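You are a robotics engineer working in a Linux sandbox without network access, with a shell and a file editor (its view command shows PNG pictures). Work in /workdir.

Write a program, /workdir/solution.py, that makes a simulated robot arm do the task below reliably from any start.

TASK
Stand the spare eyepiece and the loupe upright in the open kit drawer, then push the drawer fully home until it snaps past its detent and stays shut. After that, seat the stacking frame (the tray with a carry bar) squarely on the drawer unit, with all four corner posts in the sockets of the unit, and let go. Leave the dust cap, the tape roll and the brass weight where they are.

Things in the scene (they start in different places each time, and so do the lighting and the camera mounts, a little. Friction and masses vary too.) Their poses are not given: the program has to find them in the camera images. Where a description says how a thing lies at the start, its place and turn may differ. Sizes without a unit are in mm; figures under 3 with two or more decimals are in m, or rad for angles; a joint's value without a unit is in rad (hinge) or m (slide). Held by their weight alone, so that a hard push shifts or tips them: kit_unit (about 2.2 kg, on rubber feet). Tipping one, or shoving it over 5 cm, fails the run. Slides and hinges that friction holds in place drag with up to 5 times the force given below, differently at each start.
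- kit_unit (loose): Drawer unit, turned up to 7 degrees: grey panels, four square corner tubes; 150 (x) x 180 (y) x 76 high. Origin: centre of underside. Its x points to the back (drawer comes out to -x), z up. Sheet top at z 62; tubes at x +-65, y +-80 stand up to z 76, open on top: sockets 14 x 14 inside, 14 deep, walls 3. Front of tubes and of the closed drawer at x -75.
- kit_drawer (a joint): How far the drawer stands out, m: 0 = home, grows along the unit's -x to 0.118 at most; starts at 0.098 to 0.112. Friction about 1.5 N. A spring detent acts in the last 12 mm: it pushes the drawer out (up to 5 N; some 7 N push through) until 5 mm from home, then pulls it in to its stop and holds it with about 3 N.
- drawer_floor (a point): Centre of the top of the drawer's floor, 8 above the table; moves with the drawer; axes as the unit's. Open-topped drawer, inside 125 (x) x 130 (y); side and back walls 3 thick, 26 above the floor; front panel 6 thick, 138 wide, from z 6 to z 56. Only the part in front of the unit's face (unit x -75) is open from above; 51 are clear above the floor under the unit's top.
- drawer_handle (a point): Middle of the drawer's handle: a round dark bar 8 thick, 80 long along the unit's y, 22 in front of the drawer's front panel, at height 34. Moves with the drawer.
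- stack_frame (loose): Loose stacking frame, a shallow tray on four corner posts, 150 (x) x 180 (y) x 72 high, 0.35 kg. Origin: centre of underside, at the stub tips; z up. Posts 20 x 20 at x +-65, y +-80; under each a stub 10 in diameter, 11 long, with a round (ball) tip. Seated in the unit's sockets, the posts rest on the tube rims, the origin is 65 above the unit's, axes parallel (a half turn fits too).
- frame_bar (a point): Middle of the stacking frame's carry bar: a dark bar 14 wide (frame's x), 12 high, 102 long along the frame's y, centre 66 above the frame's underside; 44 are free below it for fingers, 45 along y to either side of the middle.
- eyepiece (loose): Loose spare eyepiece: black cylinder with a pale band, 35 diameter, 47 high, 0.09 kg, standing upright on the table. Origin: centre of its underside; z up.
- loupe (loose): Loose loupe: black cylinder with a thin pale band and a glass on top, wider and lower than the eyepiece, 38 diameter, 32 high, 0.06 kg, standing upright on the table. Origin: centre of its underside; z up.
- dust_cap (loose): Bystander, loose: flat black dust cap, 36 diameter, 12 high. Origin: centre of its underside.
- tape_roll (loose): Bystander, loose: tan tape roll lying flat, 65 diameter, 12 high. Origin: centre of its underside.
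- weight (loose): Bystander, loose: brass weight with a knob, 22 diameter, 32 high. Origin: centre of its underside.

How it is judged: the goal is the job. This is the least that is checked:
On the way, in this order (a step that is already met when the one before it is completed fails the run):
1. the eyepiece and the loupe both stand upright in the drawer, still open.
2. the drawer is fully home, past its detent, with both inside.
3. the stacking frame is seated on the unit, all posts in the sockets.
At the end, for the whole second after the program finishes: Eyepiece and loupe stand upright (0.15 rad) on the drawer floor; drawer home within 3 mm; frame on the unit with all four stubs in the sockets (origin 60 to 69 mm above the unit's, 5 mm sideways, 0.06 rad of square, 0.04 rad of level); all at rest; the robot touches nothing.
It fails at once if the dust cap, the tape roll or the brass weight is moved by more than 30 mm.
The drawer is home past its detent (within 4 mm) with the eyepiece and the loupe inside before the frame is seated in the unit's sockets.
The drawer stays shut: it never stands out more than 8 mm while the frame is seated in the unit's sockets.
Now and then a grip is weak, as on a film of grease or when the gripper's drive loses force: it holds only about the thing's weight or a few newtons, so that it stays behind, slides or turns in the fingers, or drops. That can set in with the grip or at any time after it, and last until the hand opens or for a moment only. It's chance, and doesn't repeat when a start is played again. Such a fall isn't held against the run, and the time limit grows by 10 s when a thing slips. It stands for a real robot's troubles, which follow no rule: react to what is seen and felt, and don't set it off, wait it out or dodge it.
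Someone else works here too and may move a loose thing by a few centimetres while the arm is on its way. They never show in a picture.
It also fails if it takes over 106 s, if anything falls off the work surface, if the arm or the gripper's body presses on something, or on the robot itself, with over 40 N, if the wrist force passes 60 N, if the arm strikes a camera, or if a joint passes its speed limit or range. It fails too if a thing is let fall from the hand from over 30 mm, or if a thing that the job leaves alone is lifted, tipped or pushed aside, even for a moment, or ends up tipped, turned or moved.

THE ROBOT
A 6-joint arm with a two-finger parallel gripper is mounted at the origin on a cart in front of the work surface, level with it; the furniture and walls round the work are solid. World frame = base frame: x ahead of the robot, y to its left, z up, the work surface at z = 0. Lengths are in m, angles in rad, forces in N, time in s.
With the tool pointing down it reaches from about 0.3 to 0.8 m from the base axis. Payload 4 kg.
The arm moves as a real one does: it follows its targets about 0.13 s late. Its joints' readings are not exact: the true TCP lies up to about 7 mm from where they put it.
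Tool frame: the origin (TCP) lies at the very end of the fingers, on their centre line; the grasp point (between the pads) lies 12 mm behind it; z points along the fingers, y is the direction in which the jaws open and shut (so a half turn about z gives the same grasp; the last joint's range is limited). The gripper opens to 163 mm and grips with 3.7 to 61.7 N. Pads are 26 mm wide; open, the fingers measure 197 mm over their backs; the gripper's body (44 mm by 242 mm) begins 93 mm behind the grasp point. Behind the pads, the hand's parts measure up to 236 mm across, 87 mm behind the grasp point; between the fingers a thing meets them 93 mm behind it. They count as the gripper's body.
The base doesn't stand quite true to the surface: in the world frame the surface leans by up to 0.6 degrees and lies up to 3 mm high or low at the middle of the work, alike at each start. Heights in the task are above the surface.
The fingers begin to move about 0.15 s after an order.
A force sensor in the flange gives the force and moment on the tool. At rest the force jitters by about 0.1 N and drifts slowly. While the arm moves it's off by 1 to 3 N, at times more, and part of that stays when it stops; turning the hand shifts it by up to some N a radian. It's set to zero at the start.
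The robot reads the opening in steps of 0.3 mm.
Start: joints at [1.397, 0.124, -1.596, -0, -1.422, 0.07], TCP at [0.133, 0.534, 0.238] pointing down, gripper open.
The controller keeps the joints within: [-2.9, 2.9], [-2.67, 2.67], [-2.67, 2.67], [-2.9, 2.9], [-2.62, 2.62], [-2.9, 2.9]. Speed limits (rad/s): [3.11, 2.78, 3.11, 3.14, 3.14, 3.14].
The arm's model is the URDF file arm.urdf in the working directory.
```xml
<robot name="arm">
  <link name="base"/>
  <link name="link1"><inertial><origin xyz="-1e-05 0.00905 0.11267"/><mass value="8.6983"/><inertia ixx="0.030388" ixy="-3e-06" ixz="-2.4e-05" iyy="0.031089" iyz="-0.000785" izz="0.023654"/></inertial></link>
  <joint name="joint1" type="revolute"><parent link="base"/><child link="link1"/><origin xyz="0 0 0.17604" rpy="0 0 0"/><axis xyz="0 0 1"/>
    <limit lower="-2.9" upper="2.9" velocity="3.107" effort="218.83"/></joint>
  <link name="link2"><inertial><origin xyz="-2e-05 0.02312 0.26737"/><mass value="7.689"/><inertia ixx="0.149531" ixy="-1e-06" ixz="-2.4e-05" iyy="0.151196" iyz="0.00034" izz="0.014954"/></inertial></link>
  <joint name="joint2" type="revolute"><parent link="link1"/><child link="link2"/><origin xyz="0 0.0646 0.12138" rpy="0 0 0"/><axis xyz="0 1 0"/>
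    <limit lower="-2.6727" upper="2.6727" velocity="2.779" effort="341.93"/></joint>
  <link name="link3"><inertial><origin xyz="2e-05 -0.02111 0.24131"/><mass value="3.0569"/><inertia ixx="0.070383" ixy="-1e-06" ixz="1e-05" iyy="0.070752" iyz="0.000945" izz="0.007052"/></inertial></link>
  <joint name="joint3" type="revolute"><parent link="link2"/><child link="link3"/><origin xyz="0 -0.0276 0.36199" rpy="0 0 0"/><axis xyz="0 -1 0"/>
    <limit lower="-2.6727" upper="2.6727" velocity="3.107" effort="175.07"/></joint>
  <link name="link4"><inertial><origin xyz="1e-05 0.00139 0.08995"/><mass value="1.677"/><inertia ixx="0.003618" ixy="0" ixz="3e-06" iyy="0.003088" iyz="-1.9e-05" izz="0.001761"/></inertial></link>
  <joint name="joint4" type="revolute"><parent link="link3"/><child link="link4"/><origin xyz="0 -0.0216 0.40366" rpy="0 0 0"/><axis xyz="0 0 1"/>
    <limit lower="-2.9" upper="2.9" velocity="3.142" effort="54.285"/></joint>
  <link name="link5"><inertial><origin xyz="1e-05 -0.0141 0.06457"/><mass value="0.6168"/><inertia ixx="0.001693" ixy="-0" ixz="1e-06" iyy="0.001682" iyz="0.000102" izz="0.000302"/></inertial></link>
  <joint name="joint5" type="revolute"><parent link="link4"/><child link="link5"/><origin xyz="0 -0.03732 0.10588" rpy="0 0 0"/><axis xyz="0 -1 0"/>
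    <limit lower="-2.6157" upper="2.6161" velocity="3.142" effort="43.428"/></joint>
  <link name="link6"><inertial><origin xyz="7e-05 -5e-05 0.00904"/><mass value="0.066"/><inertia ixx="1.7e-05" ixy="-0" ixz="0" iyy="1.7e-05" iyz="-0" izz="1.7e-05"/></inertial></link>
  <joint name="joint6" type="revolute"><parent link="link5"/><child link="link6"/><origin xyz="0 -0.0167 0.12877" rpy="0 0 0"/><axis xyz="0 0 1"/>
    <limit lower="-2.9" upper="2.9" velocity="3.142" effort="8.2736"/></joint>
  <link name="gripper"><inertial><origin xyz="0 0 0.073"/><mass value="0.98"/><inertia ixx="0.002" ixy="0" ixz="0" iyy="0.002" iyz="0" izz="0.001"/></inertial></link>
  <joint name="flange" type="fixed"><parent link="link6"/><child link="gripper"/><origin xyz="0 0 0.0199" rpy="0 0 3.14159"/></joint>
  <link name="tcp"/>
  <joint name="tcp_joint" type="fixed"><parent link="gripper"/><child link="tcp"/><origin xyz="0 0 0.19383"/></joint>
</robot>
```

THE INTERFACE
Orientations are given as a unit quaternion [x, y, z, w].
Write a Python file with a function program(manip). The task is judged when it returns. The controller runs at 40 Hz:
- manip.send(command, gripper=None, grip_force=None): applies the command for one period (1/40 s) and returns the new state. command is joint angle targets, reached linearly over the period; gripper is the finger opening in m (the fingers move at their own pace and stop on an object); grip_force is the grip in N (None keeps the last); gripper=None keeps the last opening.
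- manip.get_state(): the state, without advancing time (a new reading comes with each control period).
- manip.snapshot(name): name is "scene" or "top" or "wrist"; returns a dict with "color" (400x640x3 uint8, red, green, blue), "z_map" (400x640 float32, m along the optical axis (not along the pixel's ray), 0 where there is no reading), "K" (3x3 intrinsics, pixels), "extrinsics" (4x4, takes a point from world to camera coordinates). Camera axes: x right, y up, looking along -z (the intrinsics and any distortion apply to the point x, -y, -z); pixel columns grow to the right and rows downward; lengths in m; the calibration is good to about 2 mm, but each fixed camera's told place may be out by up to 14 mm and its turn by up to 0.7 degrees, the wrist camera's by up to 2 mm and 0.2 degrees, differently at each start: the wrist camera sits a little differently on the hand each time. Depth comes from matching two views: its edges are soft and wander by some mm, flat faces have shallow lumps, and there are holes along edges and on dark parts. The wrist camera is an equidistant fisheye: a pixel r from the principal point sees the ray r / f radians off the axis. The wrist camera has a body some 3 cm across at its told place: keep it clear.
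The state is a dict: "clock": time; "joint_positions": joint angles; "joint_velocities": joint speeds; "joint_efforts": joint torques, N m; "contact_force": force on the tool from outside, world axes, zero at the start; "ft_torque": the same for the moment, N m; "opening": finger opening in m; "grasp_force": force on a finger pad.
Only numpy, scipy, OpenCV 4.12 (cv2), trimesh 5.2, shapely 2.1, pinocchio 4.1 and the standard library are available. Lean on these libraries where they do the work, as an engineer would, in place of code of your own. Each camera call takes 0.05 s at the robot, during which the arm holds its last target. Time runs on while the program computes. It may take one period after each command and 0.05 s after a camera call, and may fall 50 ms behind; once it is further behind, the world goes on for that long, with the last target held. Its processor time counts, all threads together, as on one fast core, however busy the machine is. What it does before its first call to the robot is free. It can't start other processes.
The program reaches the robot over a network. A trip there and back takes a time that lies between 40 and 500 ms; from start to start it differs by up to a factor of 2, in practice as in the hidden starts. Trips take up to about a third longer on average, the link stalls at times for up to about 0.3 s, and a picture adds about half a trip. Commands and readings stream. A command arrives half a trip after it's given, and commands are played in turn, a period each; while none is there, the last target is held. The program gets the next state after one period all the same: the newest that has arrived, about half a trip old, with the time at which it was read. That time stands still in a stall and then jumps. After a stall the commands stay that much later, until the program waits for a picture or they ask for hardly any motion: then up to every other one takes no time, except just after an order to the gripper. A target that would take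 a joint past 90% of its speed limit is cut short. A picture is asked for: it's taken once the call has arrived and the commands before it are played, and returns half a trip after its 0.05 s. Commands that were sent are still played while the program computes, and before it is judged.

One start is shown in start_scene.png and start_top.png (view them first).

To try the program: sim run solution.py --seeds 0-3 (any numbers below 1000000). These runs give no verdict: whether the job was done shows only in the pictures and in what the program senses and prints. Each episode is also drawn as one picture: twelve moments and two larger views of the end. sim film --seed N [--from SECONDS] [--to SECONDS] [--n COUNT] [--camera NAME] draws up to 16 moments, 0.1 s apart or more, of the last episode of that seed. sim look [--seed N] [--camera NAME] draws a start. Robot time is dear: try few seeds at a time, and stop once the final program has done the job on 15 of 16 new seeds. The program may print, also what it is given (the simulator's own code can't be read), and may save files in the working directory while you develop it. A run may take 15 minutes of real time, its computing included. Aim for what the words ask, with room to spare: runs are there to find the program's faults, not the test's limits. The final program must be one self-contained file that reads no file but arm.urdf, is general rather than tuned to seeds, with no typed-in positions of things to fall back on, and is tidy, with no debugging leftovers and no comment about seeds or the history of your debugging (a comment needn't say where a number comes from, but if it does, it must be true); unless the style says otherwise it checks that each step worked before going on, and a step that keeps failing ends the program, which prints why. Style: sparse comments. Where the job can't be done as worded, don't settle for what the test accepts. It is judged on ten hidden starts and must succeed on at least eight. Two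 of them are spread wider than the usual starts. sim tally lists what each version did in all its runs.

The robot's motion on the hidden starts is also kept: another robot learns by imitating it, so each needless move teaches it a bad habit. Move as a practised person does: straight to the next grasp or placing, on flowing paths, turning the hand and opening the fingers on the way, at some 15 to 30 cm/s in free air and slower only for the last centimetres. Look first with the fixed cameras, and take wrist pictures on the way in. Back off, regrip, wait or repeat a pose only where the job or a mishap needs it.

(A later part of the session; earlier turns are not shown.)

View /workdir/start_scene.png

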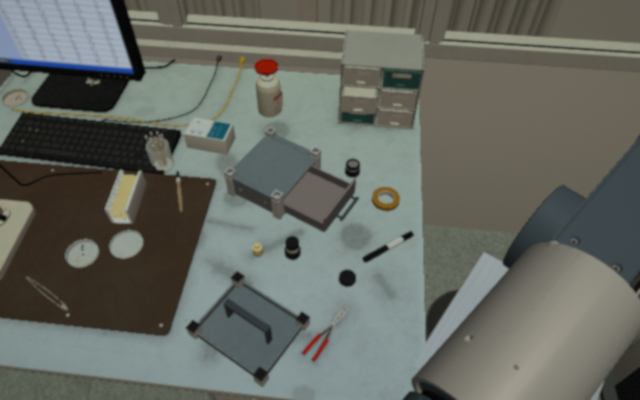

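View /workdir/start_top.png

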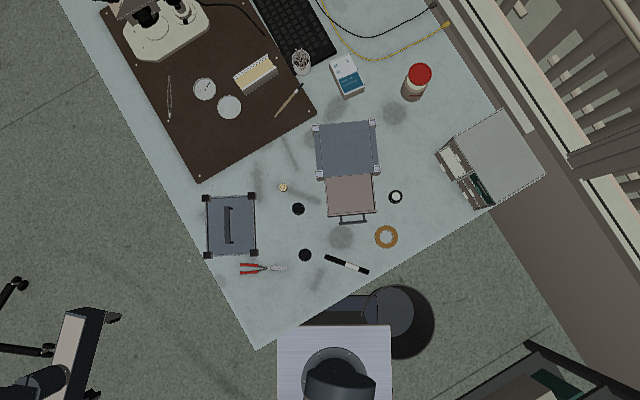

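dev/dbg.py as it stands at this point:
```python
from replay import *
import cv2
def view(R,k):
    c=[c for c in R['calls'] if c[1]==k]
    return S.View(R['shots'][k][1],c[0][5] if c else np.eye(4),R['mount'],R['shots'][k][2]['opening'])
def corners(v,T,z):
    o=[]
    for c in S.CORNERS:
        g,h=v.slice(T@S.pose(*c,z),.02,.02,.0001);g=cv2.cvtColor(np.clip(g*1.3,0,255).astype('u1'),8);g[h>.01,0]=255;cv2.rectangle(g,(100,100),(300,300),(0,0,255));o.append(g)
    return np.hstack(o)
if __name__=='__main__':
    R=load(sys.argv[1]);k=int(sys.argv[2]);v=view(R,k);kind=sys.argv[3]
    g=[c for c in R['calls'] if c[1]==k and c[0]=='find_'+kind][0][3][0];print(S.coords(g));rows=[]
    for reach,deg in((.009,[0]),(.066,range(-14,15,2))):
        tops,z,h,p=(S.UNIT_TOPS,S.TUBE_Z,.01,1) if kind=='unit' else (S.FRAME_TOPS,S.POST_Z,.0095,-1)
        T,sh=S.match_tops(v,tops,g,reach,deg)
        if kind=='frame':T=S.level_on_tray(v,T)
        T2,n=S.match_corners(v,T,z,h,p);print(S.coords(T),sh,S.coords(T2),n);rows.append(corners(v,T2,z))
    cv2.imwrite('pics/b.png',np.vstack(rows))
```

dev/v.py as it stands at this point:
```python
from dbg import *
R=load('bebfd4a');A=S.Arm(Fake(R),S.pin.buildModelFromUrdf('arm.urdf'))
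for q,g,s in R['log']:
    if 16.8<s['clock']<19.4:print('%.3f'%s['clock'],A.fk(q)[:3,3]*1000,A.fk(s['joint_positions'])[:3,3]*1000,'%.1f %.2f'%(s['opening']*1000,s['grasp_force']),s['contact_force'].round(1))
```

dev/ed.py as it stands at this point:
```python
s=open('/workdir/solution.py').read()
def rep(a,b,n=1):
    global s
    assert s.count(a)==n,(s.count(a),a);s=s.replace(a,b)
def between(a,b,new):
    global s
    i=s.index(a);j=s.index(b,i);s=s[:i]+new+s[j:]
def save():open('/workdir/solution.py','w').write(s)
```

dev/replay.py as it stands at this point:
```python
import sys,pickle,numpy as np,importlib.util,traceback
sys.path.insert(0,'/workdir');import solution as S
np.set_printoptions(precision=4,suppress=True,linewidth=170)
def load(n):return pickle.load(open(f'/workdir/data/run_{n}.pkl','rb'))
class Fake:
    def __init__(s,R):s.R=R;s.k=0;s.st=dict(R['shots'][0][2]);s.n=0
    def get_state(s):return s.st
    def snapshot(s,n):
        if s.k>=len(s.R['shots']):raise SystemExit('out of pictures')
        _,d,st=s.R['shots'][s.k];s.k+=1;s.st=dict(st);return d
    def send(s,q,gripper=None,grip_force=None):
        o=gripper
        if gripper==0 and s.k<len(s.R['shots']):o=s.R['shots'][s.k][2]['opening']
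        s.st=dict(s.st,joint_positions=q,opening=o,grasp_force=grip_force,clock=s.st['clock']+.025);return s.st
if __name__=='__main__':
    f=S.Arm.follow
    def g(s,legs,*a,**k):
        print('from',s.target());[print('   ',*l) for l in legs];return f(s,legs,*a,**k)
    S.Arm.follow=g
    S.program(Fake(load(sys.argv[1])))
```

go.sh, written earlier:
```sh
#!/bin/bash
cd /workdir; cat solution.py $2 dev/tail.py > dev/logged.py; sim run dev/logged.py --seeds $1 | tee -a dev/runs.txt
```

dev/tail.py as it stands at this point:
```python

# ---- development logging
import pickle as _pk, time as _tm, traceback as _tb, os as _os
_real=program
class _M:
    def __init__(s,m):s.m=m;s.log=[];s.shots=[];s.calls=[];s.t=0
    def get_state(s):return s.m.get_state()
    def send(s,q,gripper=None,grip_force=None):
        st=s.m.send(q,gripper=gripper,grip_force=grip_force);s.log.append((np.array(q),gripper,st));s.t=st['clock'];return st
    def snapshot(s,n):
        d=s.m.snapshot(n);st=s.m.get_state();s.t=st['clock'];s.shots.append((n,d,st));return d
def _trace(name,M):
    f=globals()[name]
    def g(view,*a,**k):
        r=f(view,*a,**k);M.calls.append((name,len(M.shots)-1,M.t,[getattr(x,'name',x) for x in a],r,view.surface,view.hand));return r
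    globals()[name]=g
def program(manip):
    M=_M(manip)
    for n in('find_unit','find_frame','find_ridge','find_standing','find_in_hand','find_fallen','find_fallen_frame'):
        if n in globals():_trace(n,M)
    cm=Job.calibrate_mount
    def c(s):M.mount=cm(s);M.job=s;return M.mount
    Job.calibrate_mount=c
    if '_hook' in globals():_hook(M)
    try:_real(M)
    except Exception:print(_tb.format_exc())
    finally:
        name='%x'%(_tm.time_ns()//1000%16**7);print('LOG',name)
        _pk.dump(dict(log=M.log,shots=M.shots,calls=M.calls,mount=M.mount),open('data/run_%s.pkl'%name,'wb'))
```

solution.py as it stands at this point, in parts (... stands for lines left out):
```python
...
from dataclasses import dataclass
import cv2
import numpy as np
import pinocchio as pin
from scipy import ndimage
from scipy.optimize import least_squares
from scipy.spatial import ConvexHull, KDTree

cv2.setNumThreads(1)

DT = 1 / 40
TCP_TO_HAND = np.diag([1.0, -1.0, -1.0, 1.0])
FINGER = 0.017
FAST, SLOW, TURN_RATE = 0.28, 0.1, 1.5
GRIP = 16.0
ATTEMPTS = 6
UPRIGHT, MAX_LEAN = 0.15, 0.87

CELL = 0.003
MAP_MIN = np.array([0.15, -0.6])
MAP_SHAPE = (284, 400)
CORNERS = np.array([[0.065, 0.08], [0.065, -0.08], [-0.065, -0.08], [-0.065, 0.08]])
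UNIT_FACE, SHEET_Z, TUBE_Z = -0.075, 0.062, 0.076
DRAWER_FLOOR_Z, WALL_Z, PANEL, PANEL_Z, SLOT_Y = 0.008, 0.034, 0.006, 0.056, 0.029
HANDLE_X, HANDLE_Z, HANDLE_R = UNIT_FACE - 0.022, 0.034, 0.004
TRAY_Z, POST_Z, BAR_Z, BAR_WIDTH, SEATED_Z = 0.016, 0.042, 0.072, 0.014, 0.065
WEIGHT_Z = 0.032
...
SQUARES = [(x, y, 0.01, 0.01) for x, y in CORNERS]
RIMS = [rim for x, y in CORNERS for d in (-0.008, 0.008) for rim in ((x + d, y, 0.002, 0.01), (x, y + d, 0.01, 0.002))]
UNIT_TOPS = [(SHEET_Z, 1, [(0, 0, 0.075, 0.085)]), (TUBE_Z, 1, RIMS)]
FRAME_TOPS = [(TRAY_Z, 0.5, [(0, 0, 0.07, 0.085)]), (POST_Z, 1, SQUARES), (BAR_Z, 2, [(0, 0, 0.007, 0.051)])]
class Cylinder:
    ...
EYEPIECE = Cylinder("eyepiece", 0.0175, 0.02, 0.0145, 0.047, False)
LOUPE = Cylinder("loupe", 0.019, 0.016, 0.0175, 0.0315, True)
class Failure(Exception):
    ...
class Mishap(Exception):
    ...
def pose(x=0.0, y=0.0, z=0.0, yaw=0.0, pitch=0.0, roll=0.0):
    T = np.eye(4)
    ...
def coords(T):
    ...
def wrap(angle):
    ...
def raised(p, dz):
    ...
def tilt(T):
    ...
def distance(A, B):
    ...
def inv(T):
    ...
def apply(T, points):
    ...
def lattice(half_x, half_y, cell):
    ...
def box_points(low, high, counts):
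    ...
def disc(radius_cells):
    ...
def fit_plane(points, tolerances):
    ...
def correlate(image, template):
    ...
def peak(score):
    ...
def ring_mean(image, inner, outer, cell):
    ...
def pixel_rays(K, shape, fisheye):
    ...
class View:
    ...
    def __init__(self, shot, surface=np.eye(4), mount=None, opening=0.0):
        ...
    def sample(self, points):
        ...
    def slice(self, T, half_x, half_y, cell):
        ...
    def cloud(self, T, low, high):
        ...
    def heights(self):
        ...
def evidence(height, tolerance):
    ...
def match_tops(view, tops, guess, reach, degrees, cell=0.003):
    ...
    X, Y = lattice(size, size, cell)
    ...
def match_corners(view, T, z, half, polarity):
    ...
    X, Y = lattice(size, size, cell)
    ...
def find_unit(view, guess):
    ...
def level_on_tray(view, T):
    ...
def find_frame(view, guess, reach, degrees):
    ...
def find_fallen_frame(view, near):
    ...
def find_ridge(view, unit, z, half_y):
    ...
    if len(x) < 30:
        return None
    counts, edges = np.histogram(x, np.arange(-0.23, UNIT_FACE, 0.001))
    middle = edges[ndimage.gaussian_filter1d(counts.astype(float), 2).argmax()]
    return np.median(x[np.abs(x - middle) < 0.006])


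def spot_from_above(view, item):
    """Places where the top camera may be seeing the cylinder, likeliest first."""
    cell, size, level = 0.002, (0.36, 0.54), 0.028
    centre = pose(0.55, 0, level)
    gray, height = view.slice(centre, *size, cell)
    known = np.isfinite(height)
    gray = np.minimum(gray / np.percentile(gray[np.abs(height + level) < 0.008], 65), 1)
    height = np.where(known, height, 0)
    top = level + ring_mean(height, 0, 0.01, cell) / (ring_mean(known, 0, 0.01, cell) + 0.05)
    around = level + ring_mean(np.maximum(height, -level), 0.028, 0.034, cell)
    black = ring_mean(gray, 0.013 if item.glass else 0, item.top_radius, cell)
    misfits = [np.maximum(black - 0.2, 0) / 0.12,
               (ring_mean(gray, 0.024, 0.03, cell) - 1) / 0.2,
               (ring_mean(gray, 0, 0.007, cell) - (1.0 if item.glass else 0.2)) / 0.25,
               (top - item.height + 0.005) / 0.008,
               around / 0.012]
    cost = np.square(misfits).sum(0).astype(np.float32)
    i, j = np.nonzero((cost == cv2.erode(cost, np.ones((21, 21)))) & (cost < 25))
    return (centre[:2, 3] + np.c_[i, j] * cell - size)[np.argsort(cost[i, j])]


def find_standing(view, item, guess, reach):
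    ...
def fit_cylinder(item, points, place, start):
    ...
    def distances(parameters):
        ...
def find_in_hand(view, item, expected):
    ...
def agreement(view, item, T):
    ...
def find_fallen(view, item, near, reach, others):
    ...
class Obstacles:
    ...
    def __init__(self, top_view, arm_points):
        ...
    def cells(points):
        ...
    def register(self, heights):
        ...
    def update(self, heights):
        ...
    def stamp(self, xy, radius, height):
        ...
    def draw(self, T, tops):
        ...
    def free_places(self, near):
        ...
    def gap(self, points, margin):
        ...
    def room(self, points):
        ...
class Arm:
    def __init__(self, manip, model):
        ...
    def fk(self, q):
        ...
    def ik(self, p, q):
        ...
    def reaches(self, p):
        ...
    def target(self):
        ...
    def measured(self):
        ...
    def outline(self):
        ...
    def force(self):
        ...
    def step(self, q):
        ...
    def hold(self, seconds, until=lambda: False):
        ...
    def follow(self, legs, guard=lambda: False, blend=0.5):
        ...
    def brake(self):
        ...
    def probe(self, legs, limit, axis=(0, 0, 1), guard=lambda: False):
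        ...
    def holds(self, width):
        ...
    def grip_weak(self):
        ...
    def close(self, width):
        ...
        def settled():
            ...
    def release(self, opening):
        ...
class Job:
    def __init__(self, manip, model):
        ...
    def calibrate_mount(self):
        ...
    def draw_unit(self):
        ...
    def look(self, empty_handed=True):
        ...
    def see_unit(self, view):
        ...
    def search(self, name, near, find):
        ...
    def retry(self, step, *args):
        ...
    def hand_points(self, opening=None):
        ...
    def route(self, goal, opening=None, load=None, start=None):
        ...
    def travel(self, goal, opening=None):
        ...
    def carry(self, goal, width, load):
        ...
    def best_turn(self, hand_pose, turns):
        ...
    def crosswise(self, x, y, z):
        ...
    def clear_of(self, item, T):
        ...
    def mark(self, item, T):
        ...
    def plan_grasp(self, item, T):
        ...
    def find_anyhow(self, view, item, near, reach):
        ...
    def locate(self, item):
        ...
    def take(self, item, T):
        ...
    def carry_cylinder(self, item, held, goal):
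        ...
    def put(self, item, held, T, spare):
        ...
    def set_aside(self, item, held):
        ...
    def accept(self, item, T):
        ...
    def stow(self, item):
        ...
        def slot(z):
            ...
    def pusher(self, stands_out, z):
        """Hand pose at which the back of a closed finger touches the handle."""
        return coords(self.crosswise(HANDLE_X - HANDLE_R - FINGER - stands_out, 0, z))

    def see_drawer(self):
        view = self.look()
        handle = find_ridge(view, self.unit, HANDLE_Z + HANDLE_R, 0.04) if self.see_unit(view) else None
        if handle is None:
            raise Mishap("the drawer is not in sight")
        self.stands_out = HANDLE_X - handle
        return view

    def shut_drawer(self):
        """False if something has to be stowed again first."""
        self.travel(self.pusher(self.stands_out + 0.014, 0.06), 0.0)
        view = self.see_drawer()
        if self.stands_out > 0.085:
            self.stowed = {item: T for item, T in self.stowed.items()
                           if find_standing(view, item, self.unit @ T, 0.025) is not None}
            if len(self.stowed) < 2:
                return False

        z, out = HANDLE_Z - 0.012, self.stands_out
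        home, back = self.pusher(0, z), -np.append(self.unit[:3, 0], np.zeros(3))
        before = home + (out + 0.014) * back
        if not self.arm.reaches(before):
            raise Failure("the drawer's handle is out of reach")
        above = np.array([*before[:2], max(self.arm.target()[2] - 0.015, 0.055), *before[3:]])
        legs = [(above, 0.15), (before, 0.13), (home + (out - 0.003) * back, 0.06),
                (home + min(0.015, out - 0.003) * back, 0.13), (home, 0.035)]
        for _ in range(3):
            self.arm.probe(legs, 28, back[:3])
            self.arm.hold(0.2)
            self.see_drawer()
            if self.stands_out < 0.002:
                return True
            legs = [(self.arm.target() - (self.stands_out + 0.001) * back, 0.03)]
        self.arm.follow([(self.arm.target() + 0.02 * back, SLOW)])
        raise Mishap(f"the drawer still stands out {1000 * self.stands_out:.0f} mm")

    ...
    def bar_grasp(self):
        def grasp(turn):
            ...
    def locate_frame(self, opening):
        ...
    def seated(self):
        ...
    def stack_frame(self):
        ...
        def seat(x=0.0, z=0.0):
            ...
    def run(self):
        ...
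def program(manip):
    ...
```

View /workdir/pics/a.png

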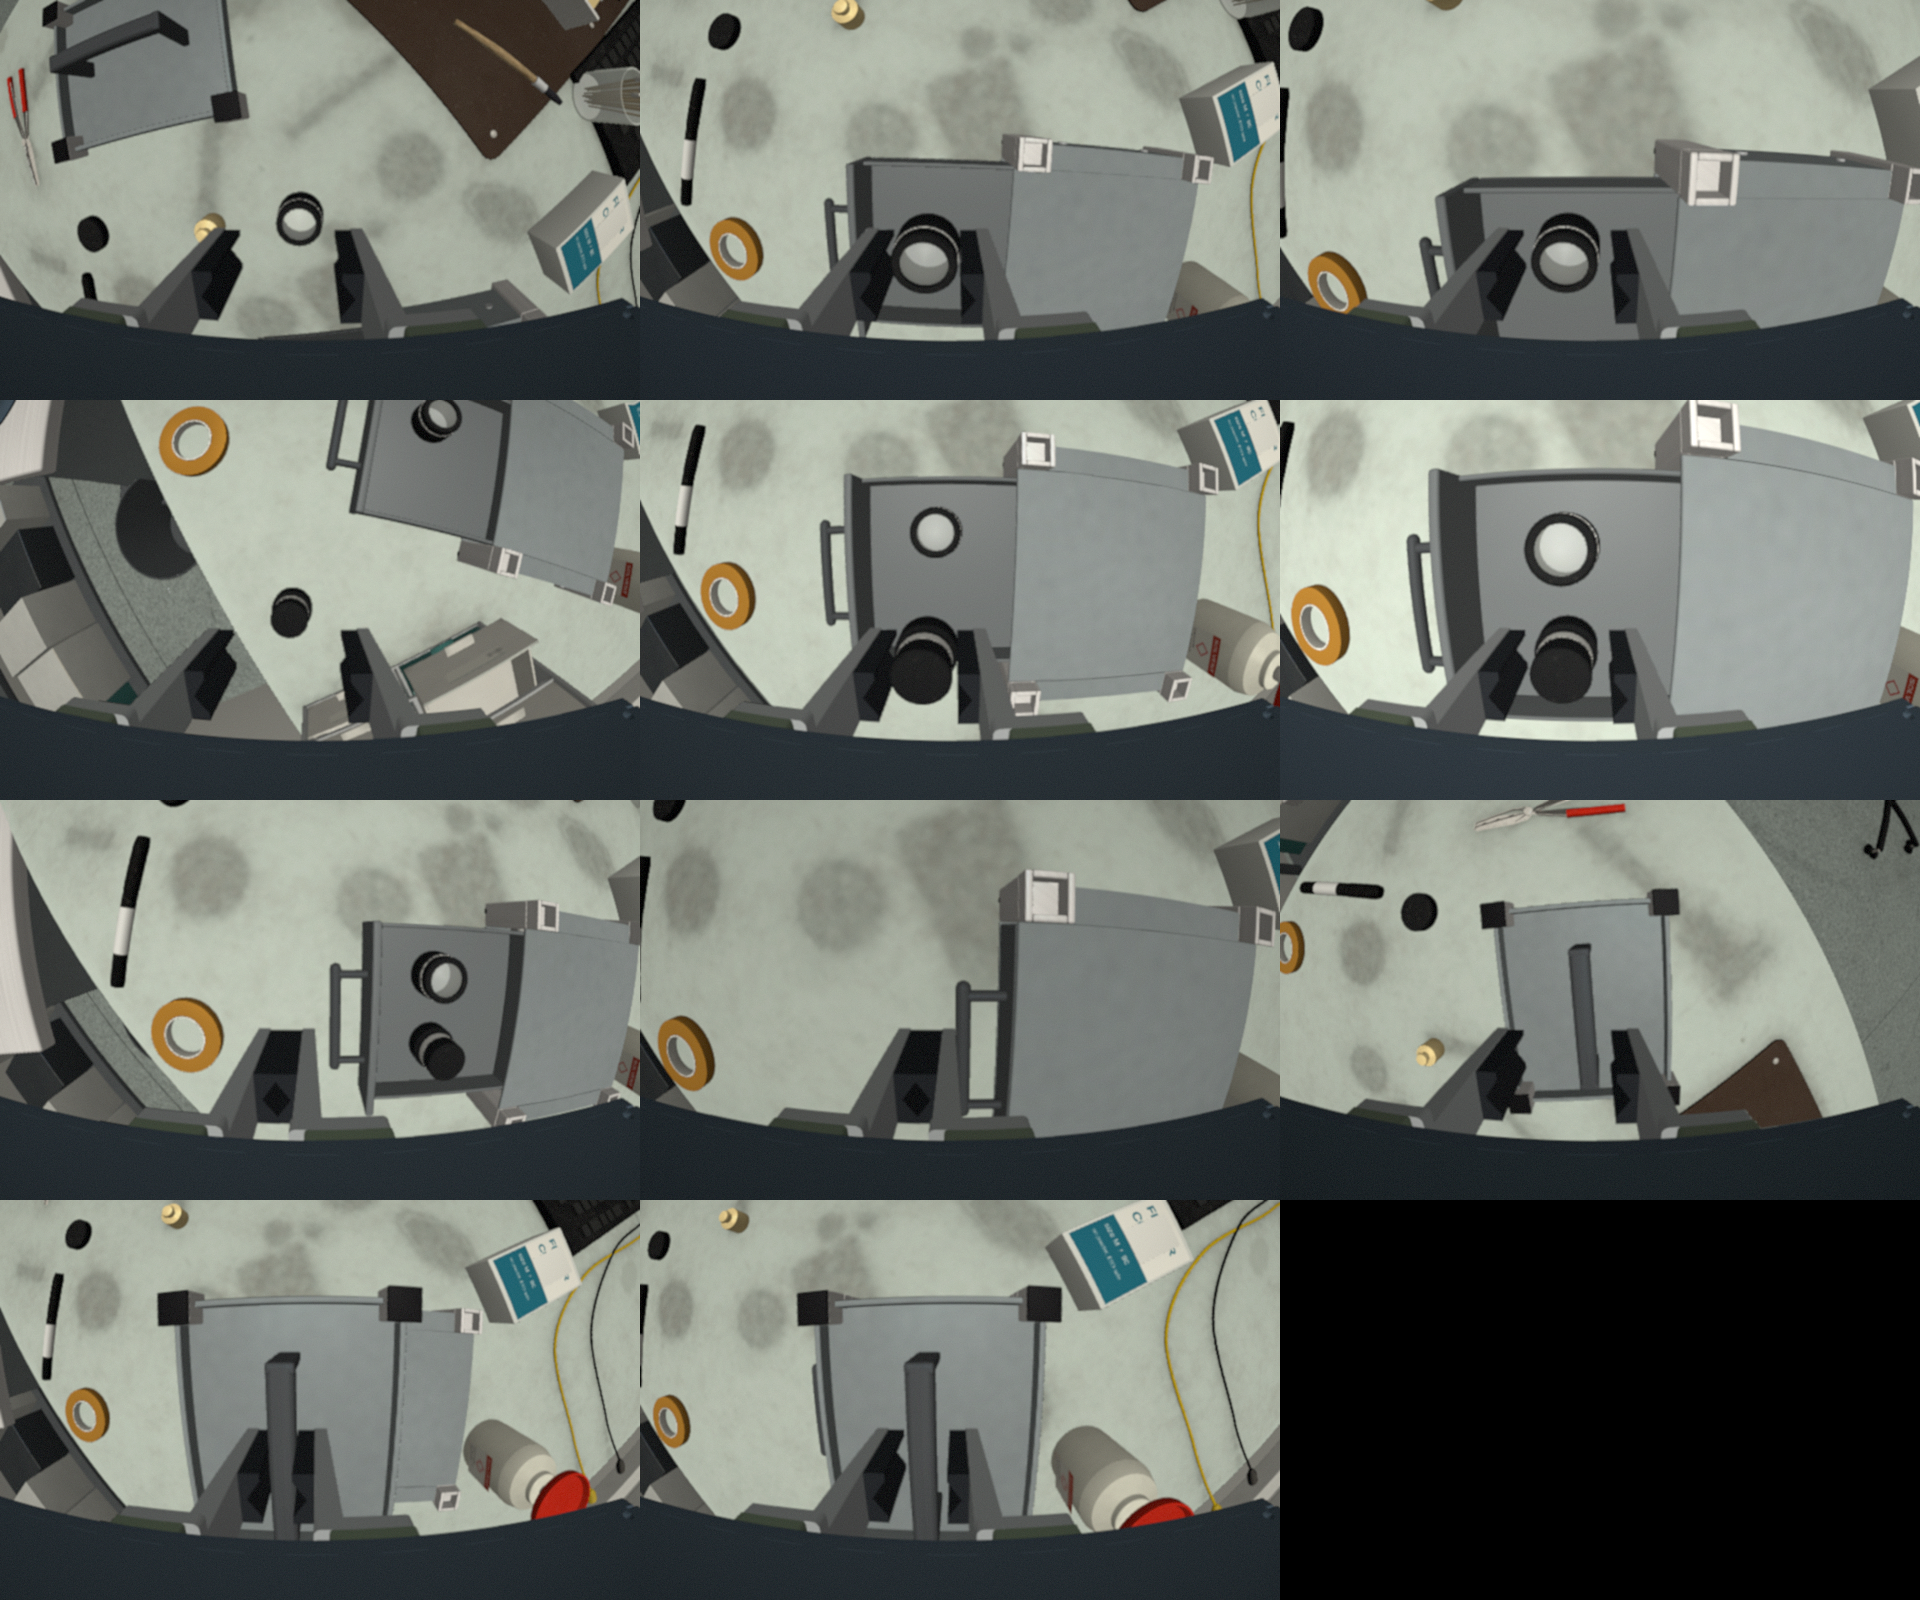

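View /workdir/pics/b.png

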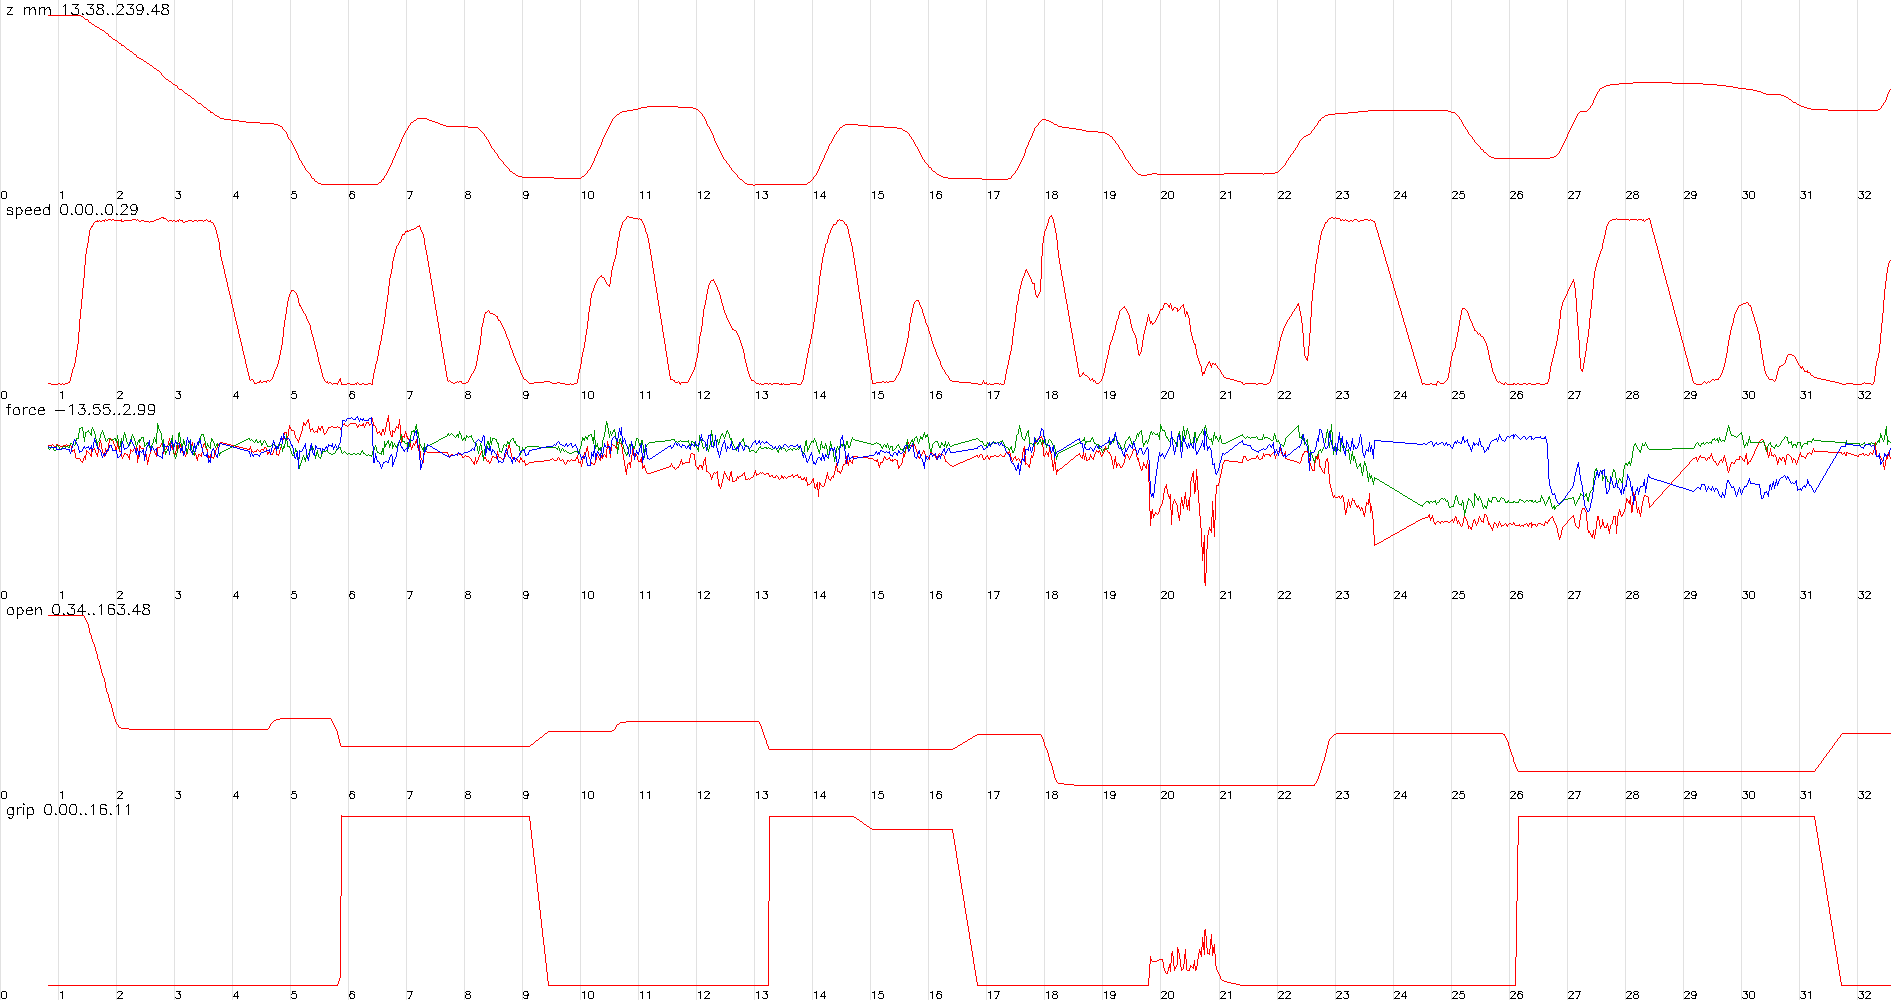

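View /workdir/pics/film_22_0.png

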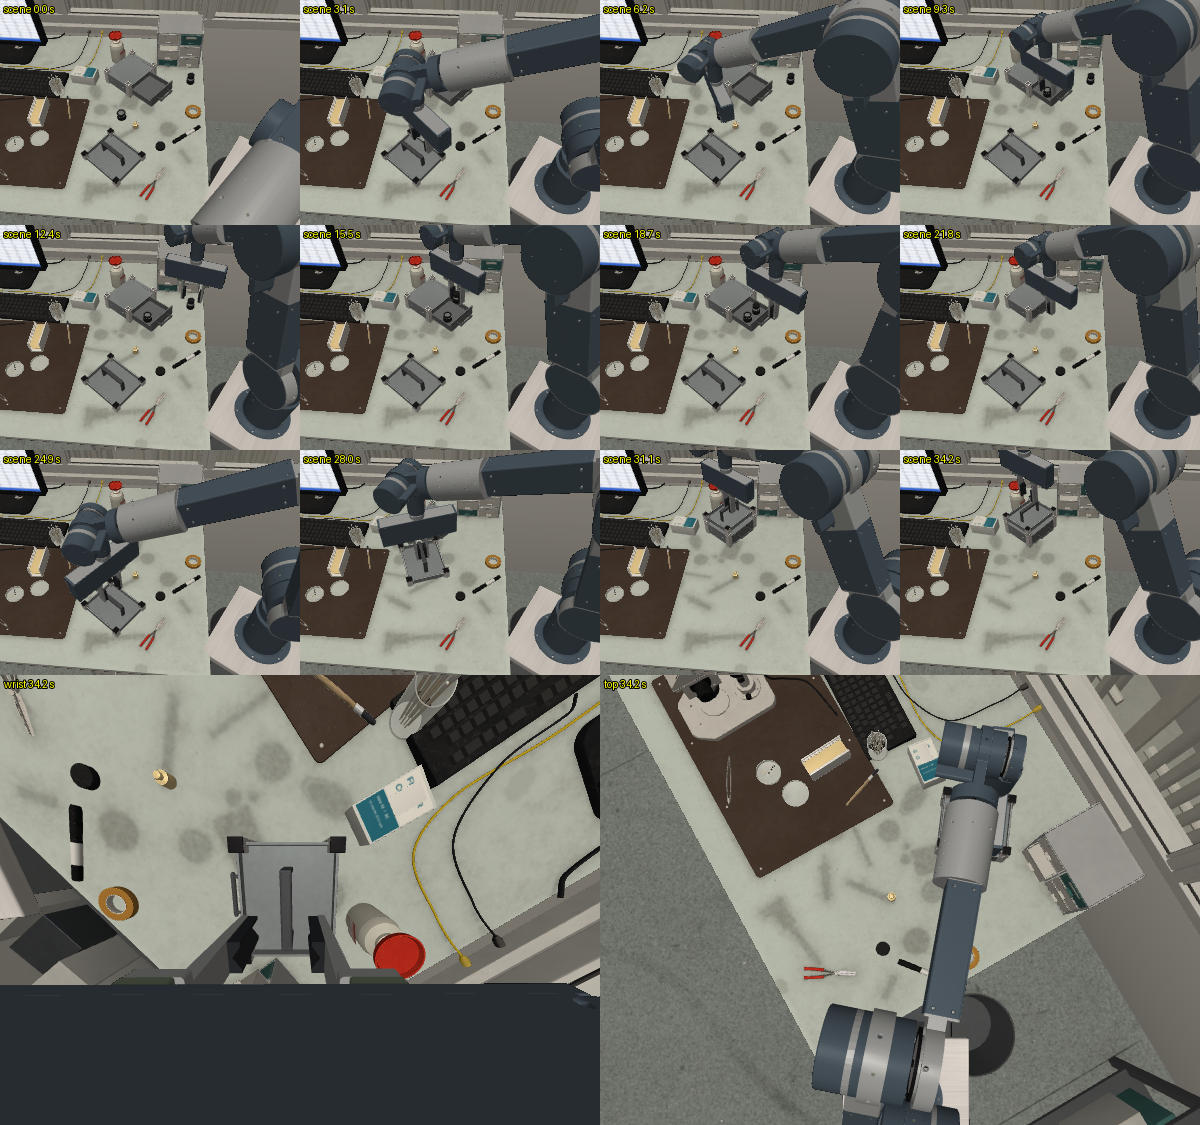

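```bash
cd /workdir; cat > dev/v.py <<'E'
from dbg import *
R=load('7f6474');A=S.Arm(Fake(R),S.pin.buildModelFromUrdf('arm.urdf'));o=[]
for k in (6,8,9):
    v=view(R,k);U=[c for c in R['calls'] if c[1]==k and c[0]=='find_unit'][0][4]
    for lo,hi in((-.04,.04),(.016,.027),(-.027,-.016)):
        x=v.cloud(U,(-.23,lo,.034),(-.085,hi,.042))[:,0]
        if len(x):m=x.min() ;x=x[np.abs(x-np.percentile(x,25))<.007];print(k,lo,len(x),np.percentile(x,[5,50,95]))
    x0=-.097 if k==9 else -.205
    g,h=v.slice(U@S.pose(x0,0,.034),.04,.06,.0002);g=cv2.cvtColor(g.astype('u1'),8);g[180,::3]=g[220,::3]=(0,0,255);o.append(g)
    P=v.cloud(v.hand,(-.02,-.03,-.005),(.02,.03,.05)) 
cv2.imwrite('pics/b.png',np.hstack(o))
for q,g,s in R['log']:
    if 19.5<s['clock']<21.4:print('%.3f'%s['clock'],(S.inv(U)@S.inv(v.surface)@A.fk(s['joint_positions']))[:3,3]*1000,'%.1f %.2f'%(s['opening']*1000,s['grasp_force']),s['contact_force'].round(1))
E
python3 dev/v.py
```

View /workdir/pics/b.png

```text
6 -0.04 794 [-0.2084 -0.2047 -0.1994]
6 0.016 174 [-0.141  -0.1363 -0.1322]
6 -0.027 117 [-0.2086 -0.2051 -0.203 ]
8 -0.04 873 [-0.2088 -0.2061 -0.2   ]
8 0.016 118 [-0.1424 -0.1379 -0.1349]
8 -0.027 86 [-0.2088 -0.2067 -0.2043]
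9 -0.04 508 [-0.0994 -0.0959 -0.0915]
9 0.016 129 [-0.0994 -0.0963 -0.0937]
9 -0.027 2 [-0.0943 -0.0943 -0.0942]
19.508 [-241.4803    0.0515   30.235 ] 0.3 0.00 [-0.7  0.1 -0.2]
19.533 [-241.3083    0.1064   27.9253] 0.3 0.00 [-0.4  0.4  0.4]
19.558 [-241.3371    0.1988   25.6994] 0.3 0.00 [-0.2  0.5 -0.2]
19.592 [-241.2588    0.3356   23.1879] 0.3 0.00 [-1.3  1.2 -0.9]
19.617 [-240.8479    0.4201   21.7736] 0.3 0.00 [-1.2  0.9 -0.5]
19.633 [-240.3215    0.4474   21.0899] 0.3 0.00 [-1.8  1.3 -0.3]
19.658 [-239.139     0.4591   20.4439] 0.3 0.00 [-2.4  1.5 -0.3]
19.675 [-238.0968    0.4504   20.2284] 0.3 0.00 [-2.3  0.7 -0.7]
19.700 [-236.2072    0.4082   20.2043] 0.3 0.00 [-1.7 -0.1 -0.9]
19.742 [-232.341     0.2922   20.711 ] 0.3 0.00 [-2.2  0.5 -0.3]
19.767 [-229.6787    0.1995   21.1954] 0.3 0.00 [-1.5  0.2 -0.2]
19.792 [-226.8374    0.1165   21.7032] 0.3 0.00 [-2.1  0.4 -0.4]
19.817 [-224.431     0.083    21.9475] 0.3 2.72 [-7.8  1.3 -4.4]
19.833 [-222.6397    0.0532   22.1557] 0.3 2.30 [-6.5  1.4 -4.9]
19.858 [-220.0204    0.0292   22.2198] 0.3 2.24 [-6.2  1.1 -4.7]
19.875 [-218.2807    0.0272   22.2188] 0.3 2.27 [-7.   1.3 -5.1]
19.900 [-215.6395    0.0221   22.1841] 0.3 2.26 [-6.5  1.1 -3.3]
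19.942 [-211.0146    0.0286   22.0903] 0.3 2.37 [-6.7  1.2 -1.9]
19.967 [-208.0229    0.024    22.0476] 0.3 2.41 [-6.4  0.8 -0.6]
19.975 [-206.9949    0.0114   22.0382] 0.3 2.40 [-6.2  0.6 -0.7]
20.000 [-203.8389    0.0039   22.0156] 0.3 2.39 [-5.9  2.1 -1. ]
20.025 [-200.5936   -0.006    22.0105] 0.3 2.38 [-5.6  1.5 -0.7]
20.067 [-195.0864   -0.0186   22.0088] 0.3 1.38 [-4.3  1.4 -1.3]
20.092 [-191.7901   -0.0389   22.002 ] 0.3 1.11 [-3.8  0.8 -0.9]
20.117 [-188.4881   -0.0467   21.9946] 0.3 1.10 [-4.5  0.8 -0.6]
20.142 [-185.2184   -0.059    21.9862] 0.3 1.98 [-5.2  0.4 -0.3]
20.167 [-181.9141   -0.0651   21.9824] 0.3 1.27 [-4.7  0.3 -0. ]
20.175 [-180.8563   -0.069    21.9731] 0.3 2.89 [-7.6  1.1  1.4]
20.175 [-180.8563   -0.069    21.9731] 0.3 2.89 [-7.6  1.1  1.4]
20.200 [-177.5971   -0.0775   21.9673] 0.3 3.20 [-5.8  0.6  0.4]
20.225 [-174.3223   -0.0803   21.9423] 0.3 1.36 [-5.3  0.5 -0.8]
20.283 [-166.7986   -0.0867   21.907 ] 0.3 1.92 [-5.9 -0.1  0.6]
20.292 [-165.722    -0.0892   21.9078] 0.3 3.51 [-6.1  0.8  0.7]
20.317 [-162.4737   -0.09     21.905 ] 0.3 2.88 [-7.3  1.4  1.1]
20.358 [-157.1006   -0.0936   21.8765] 0.3 1.35 [-5.  -0.1 -1.1]
20.392 [-152.8931   -0.1003   21.8568] 0.3 1.57 [-6.1  1.8  0.9]
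20.417 [-149.8375   -0.111    21.8344] 0.3 3.32 [-4.5  0.7  0.2]
20.433 [-147.8177   -0.1034   21.8105] 0.3 1.54 [-5.8  1.4  0.2]
20.450 [-145.8811   -0.1094   21.7876] 0.3 1.39 [-6.2  1.7 -0.3]
20.475 [-143.0848   -0.1116   21.7532] 0.3 1.38 [-5.3  1.3  0.3]
20.492 [-141.3196   -0.1249   21.7253] 0.3 1.37 [-6.3  1.1 -0.1]
20.517 [-138.84     -0.1343   21.6816] 0.3 1.86 [-3.6  0.2  0.2]
20.558 [-135.308    -0.1276   21.5778] 0.3 1.54 [-2.5  0.3 -0.2]
20.583 [-133.5163   -0.1246   21.5595] 0.3 2.34 [-4.7  1.3  0.8]
20.592 [-132.9872   -0.1362   21.5471] 0.3 1.33 [-4.4  1.3 -0.2]
20.617 [-131.5145   -0.1301   21.5461] 0.3 1.48 [-2.3  0.3 -0.8]
20.667 [-129.1888   -0.0963   21.5926] 0.3 3.34 [-6.2  1.1 -0.3]
20.692 [-128.4099   -0.0799   21.6016] 0.3 2.71 [-8.5  1.3  0.1]
20.717 [-128.0014   -0.0634   21.6304] 0.3 4.52 [-11.2   1.6   0.5]
20.742 [-127.5271   -0.0492   21.6291] 0.3 2.91 [-8.7  0.9 -0.4]
20.750 [-127.4225   -0.0353   21.6255] 0.3 5.17 [-13.1   1.7   1.6]
20.775 [-126.8635   -0.0226   21.6235] 0.3 5.28 [-13.6   1.9   1.4]
20.808 [-125.8743   -0.0208   21.6426] 0.3 3.03 [-9.   0.9 -0.4]
20.833 [-125.0719   -0.0318   21.6712] 0.3 2.85 [-7.9  0.6 -0.1]
20.867 [-123.9151   -0.0412   21.7419] 0.3 4.82 [-8.4  0.7 -0.6]
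20.892 [-122.9371   -0.0344   21.793 ] 0.3 2.83 [-5.4  0.1 -1.8]
20.917 [-122.0465   -0.0548   21.8754] 0.3 3.84 [-8.9  1.3 -1.7]
20.942 [-121.122    -0.0645   21.9727] 0.3 2.02 [-5.6  0.7 -2.7]
20.958 [-120.5997   -0.0682   22.004 ] 0.3 1.58 [-3.9  0.9 -2.8]
20.983 [-119.8547   -0.0829   22.0973] 0.3 1.21 [-3.9  0.4 -2.4]
21.017 [-119.0101   -0.0864   22.2208] 0.3 0.76 [-2.9  1.  -1.5]
21.042 [-118.4981   -0.0951   22.3304] 0.3 0.57 [-2.6  0.4 -1.4]
21.067 [-118.0423   -0.097    22.4779] 0.3 0.41 [-2.   0.2 -0.8]
21.092 [-117.7236   -0.1129   22.5934] 0.3 0.34 [-1.5  0.2 -0.8]
```

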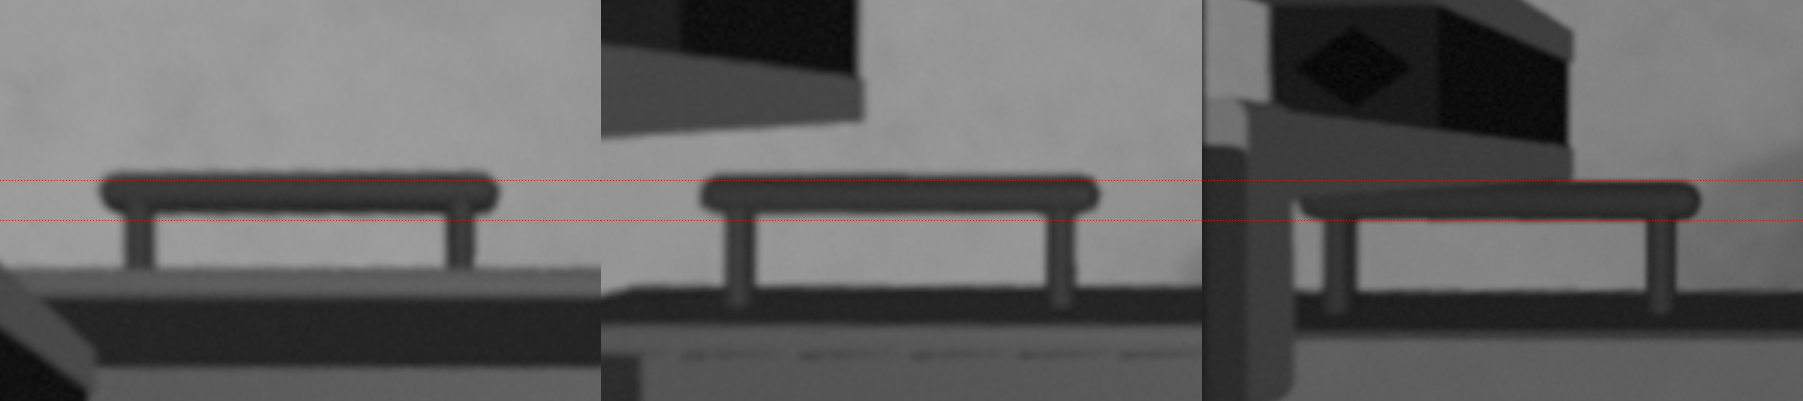

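```bash
cd /workdir; cat > dev/e.py <<'E'
from ed import *
rep("def spot_from_above(",'''def find_handle(view, unit):
    """Unit x of the handle bar, or None: roughly from depth, then from its dark rear edge."""
    x = find_ridge(view, unit, HANDLE_Z + HANDLE_R, 0.04)
    if x is None:
        return None
    cell = 0.0004
    gray, _ = view.slice(unit @ pose(x + HANDLE_R, 0, HANDLE_Z), 0.004, 0.024, cell)
    offset, rise = peak(np.gradient(np.median(gray, axis=1))[:, None])
    return x + offset[0] * cell if rise > 4 else x


def spot_from_above(''')
rep("find_ridge(view, self.unit, HANDLE_Z + HANDLE_R, 0.04) if","find_handle(view, self.unit) if")
rep("HANDLE_X - HANDLE_R - FINGER - stands_out","HANDLE_X - HANDLE_R - FINGERTIP - stands_out")
rep("FINGER = 0.017","FINGER, FINGERTIP = 0.017, 0.0155")
rep("self.stands_out < 0.002","self.stands_out < 0.0015")
save()
E
python3 dev/e.py; sed -i "s/'find_ridge',/'find_ridge','find_handle',/" dev/tail.py
cat > dev/sum.py <<'E'
from replay import *
import re
txt=open('/workdir/dev/runs.txt').read()
runs=re.findall(r'seed (\d+): (?:(?!\nseed).)*?LOG (\w+)',txt,re.S)[-int(sys.argv[1]):]
for seed,n in runs:
    R=load(n);C=R['calls'];g=lambda nm:[c for c in C if c[0]==nm]
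    U=[c[4] for c in g('find_unit') if c[4] is not None];F=[c for c in g('find_frame') if c[4] is not None]
    mv=[round(1000*S.distance(c[4],c[3][1]),0) for c in g('find_standing') if c[4] is not None and c[3][2]>.05]+[round(1000*S.distance(F[0][4],F[0][3][0])) if F else None]
    print('seed',seed,n,'moved',mv,'unit drift %.1f'%(1000*max(S.distance(u,U[-1]) for u in U)) if U else '','handle',[round(1000*(S.HANDLE_X-c[4]),1) for c in g('find_handle') if c[4]],
      'held',[(S.coords(c[4])[[0,2,4]]*[1000,1000,57]).round(1).tolist() if c[4] is not None else None for c in g('find_in_hand')],'frame',(S.coords(S.inv(U[-1])@F[-1][4])*[1000,1000,1000,57.3,57.3,57.3]).round(1) if F else None)
E
dev/go.sh 1-6 | grep -v drawn; python3 dev/sum.py 6
```

```text
seed 1: ran (33.61 s, 0.63 s of it while the program computed)
  peaks (forces smoothed over 0.04 s; joint_speed as a share of its limit): {'wrist_N': 10.15, 'joint_speed': 0.44}
  printed:
    Done: eyepiece and loupe stowed, drawer shut, frame seated.
    LOG 673bef5
seed 2: ran (38.66 s, 0.65 s of it while the program computed)
  peaks (forces smoothed over 0.04 s; joint_speed as a share of its limit): {'wrist_N': 8.01, 'joint_speed': 0.47}; upsets: ['eyepiece was moved 19 mm at 7.6 s']
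  printed:
    28.3 s: the frame slipped out of the fingers
    Done: eyepiece and loupe stowed, drawer shut, frame seated.
    LOG 75d3b45
seed 3: ran (35.74 s, 0.58 s of it while the program computed)
  peaks (forces smoothed over 0.04 s; joint_speed as a share of its limit): {'wrist_N': 10.61, 'joint_speed': 0.47}; upsets: ['eyepiece was moved 25 mm at 6.2 s']
  printed:
    6.1 s: the loupe slipped out of the fingers
    Done: eyepiece and loupe stowed, drawer shut, frame seated.
    LOG 6e3469a
seed 4: ran (33.82 s, 0.53 s of it while the program computed)
  peaks (forces smoothed over 0.04 s; joint_speed as a share of its limit): {'wrist_N': 8.22, 'joint_speed': 0.38}
  printed:
    Done: eyepiece and loupe stowed, drawer shut, frame seated.
    LOG 683decd
seed 5: ran (33.01 s, 0.54 s of it while the program computed)
  peaks (forces smoothed over 0.04 s; joint_speed as a share of its limit): {'wrist_N': 8.68, 'joint_speed': 0.28}
  printed:
    Done: eyepiece and loupe stowed, drawer shut, frame seated.
    LOG 8701b78
seed 6: ran (33.52 s, 0.62 s of it while the program computed)
  peaks (forces smoothed over 0.04 s; joint_speed as a share of its limit): {'wrist_N': 11.37, 'joint_speed': 0.26}
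  printed:
    Done: eyepiece and loupe stowed, drawer shut, frame seated.
    LOG 882e0a3
6 run
seed 1 673bef5 moved [np.float64(30.0), np.float64(6.0), 5] unit drift 2.0 handle [np.float64(101.8), np.float64(1.4)] held [[-1.8, -8.0, 0.1], [-1.1, -8.5, -1.4]] frame [-1.1 -0.  65.2 -0.   0.  -0. ]
seed 2 75d3b45 moved [np.float64(8.0), np.float64(15.0), 4] unit drift 0.8 handle [np.float64(106.4), np.float64(0.1)] held [[-0.3, -8.3, -1.1], [-2.8, -7.4, 0.3]] frame [-0.   0.  65.4 -0.  -0.  -0. ]
seed 3 6e3469a moved [np.float64(11.0), np.float64(4.0), np.float64(26.0), 5] unit drift 1.4 handle [np.float64(99.4), np.float64(0.2)] held [[-0.4, -8.2, -0.8], [-0.5, -7.2, 0.0]] frame [-0.1 -0.1 65.4  0.   0.  -0. ]
seed 4 683decd moved [np.float64(11.0), np.float64(8.0), 3] unit drift 2.9 handle [np.float64(106.0), np.float64(-0.5)] held [[-2.2, -8.0, 0.9], [-0.1, -9.2, -0.9]] frame [-0.2  0.1 65.2  0.   0.  -0.1]
seed 5 8701b78 moved [np.float64(4.0), np.float64(1.0), 3] unit drift 1.0 handle [np.float64(98.9), np.float64(0.1)] held [[-1.2, -7.1, 0.3], [-0.5, -8.0, -0.8]] frame [ 0.3 -0.1 65.5  0.  -0.  -0.1]
seed 6 882e0a3 moved [np.float64(7.0), np.float64(4.0), 1] unit drift 1.4 handle [np.float64(111.1), np.float64(0.8)] held [[-1.6, -8.2, 1.0], [-0.6, -8.4, -1.0]] frame [ 0.3  0.1 65.1  0.   0.  -0.1]
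```

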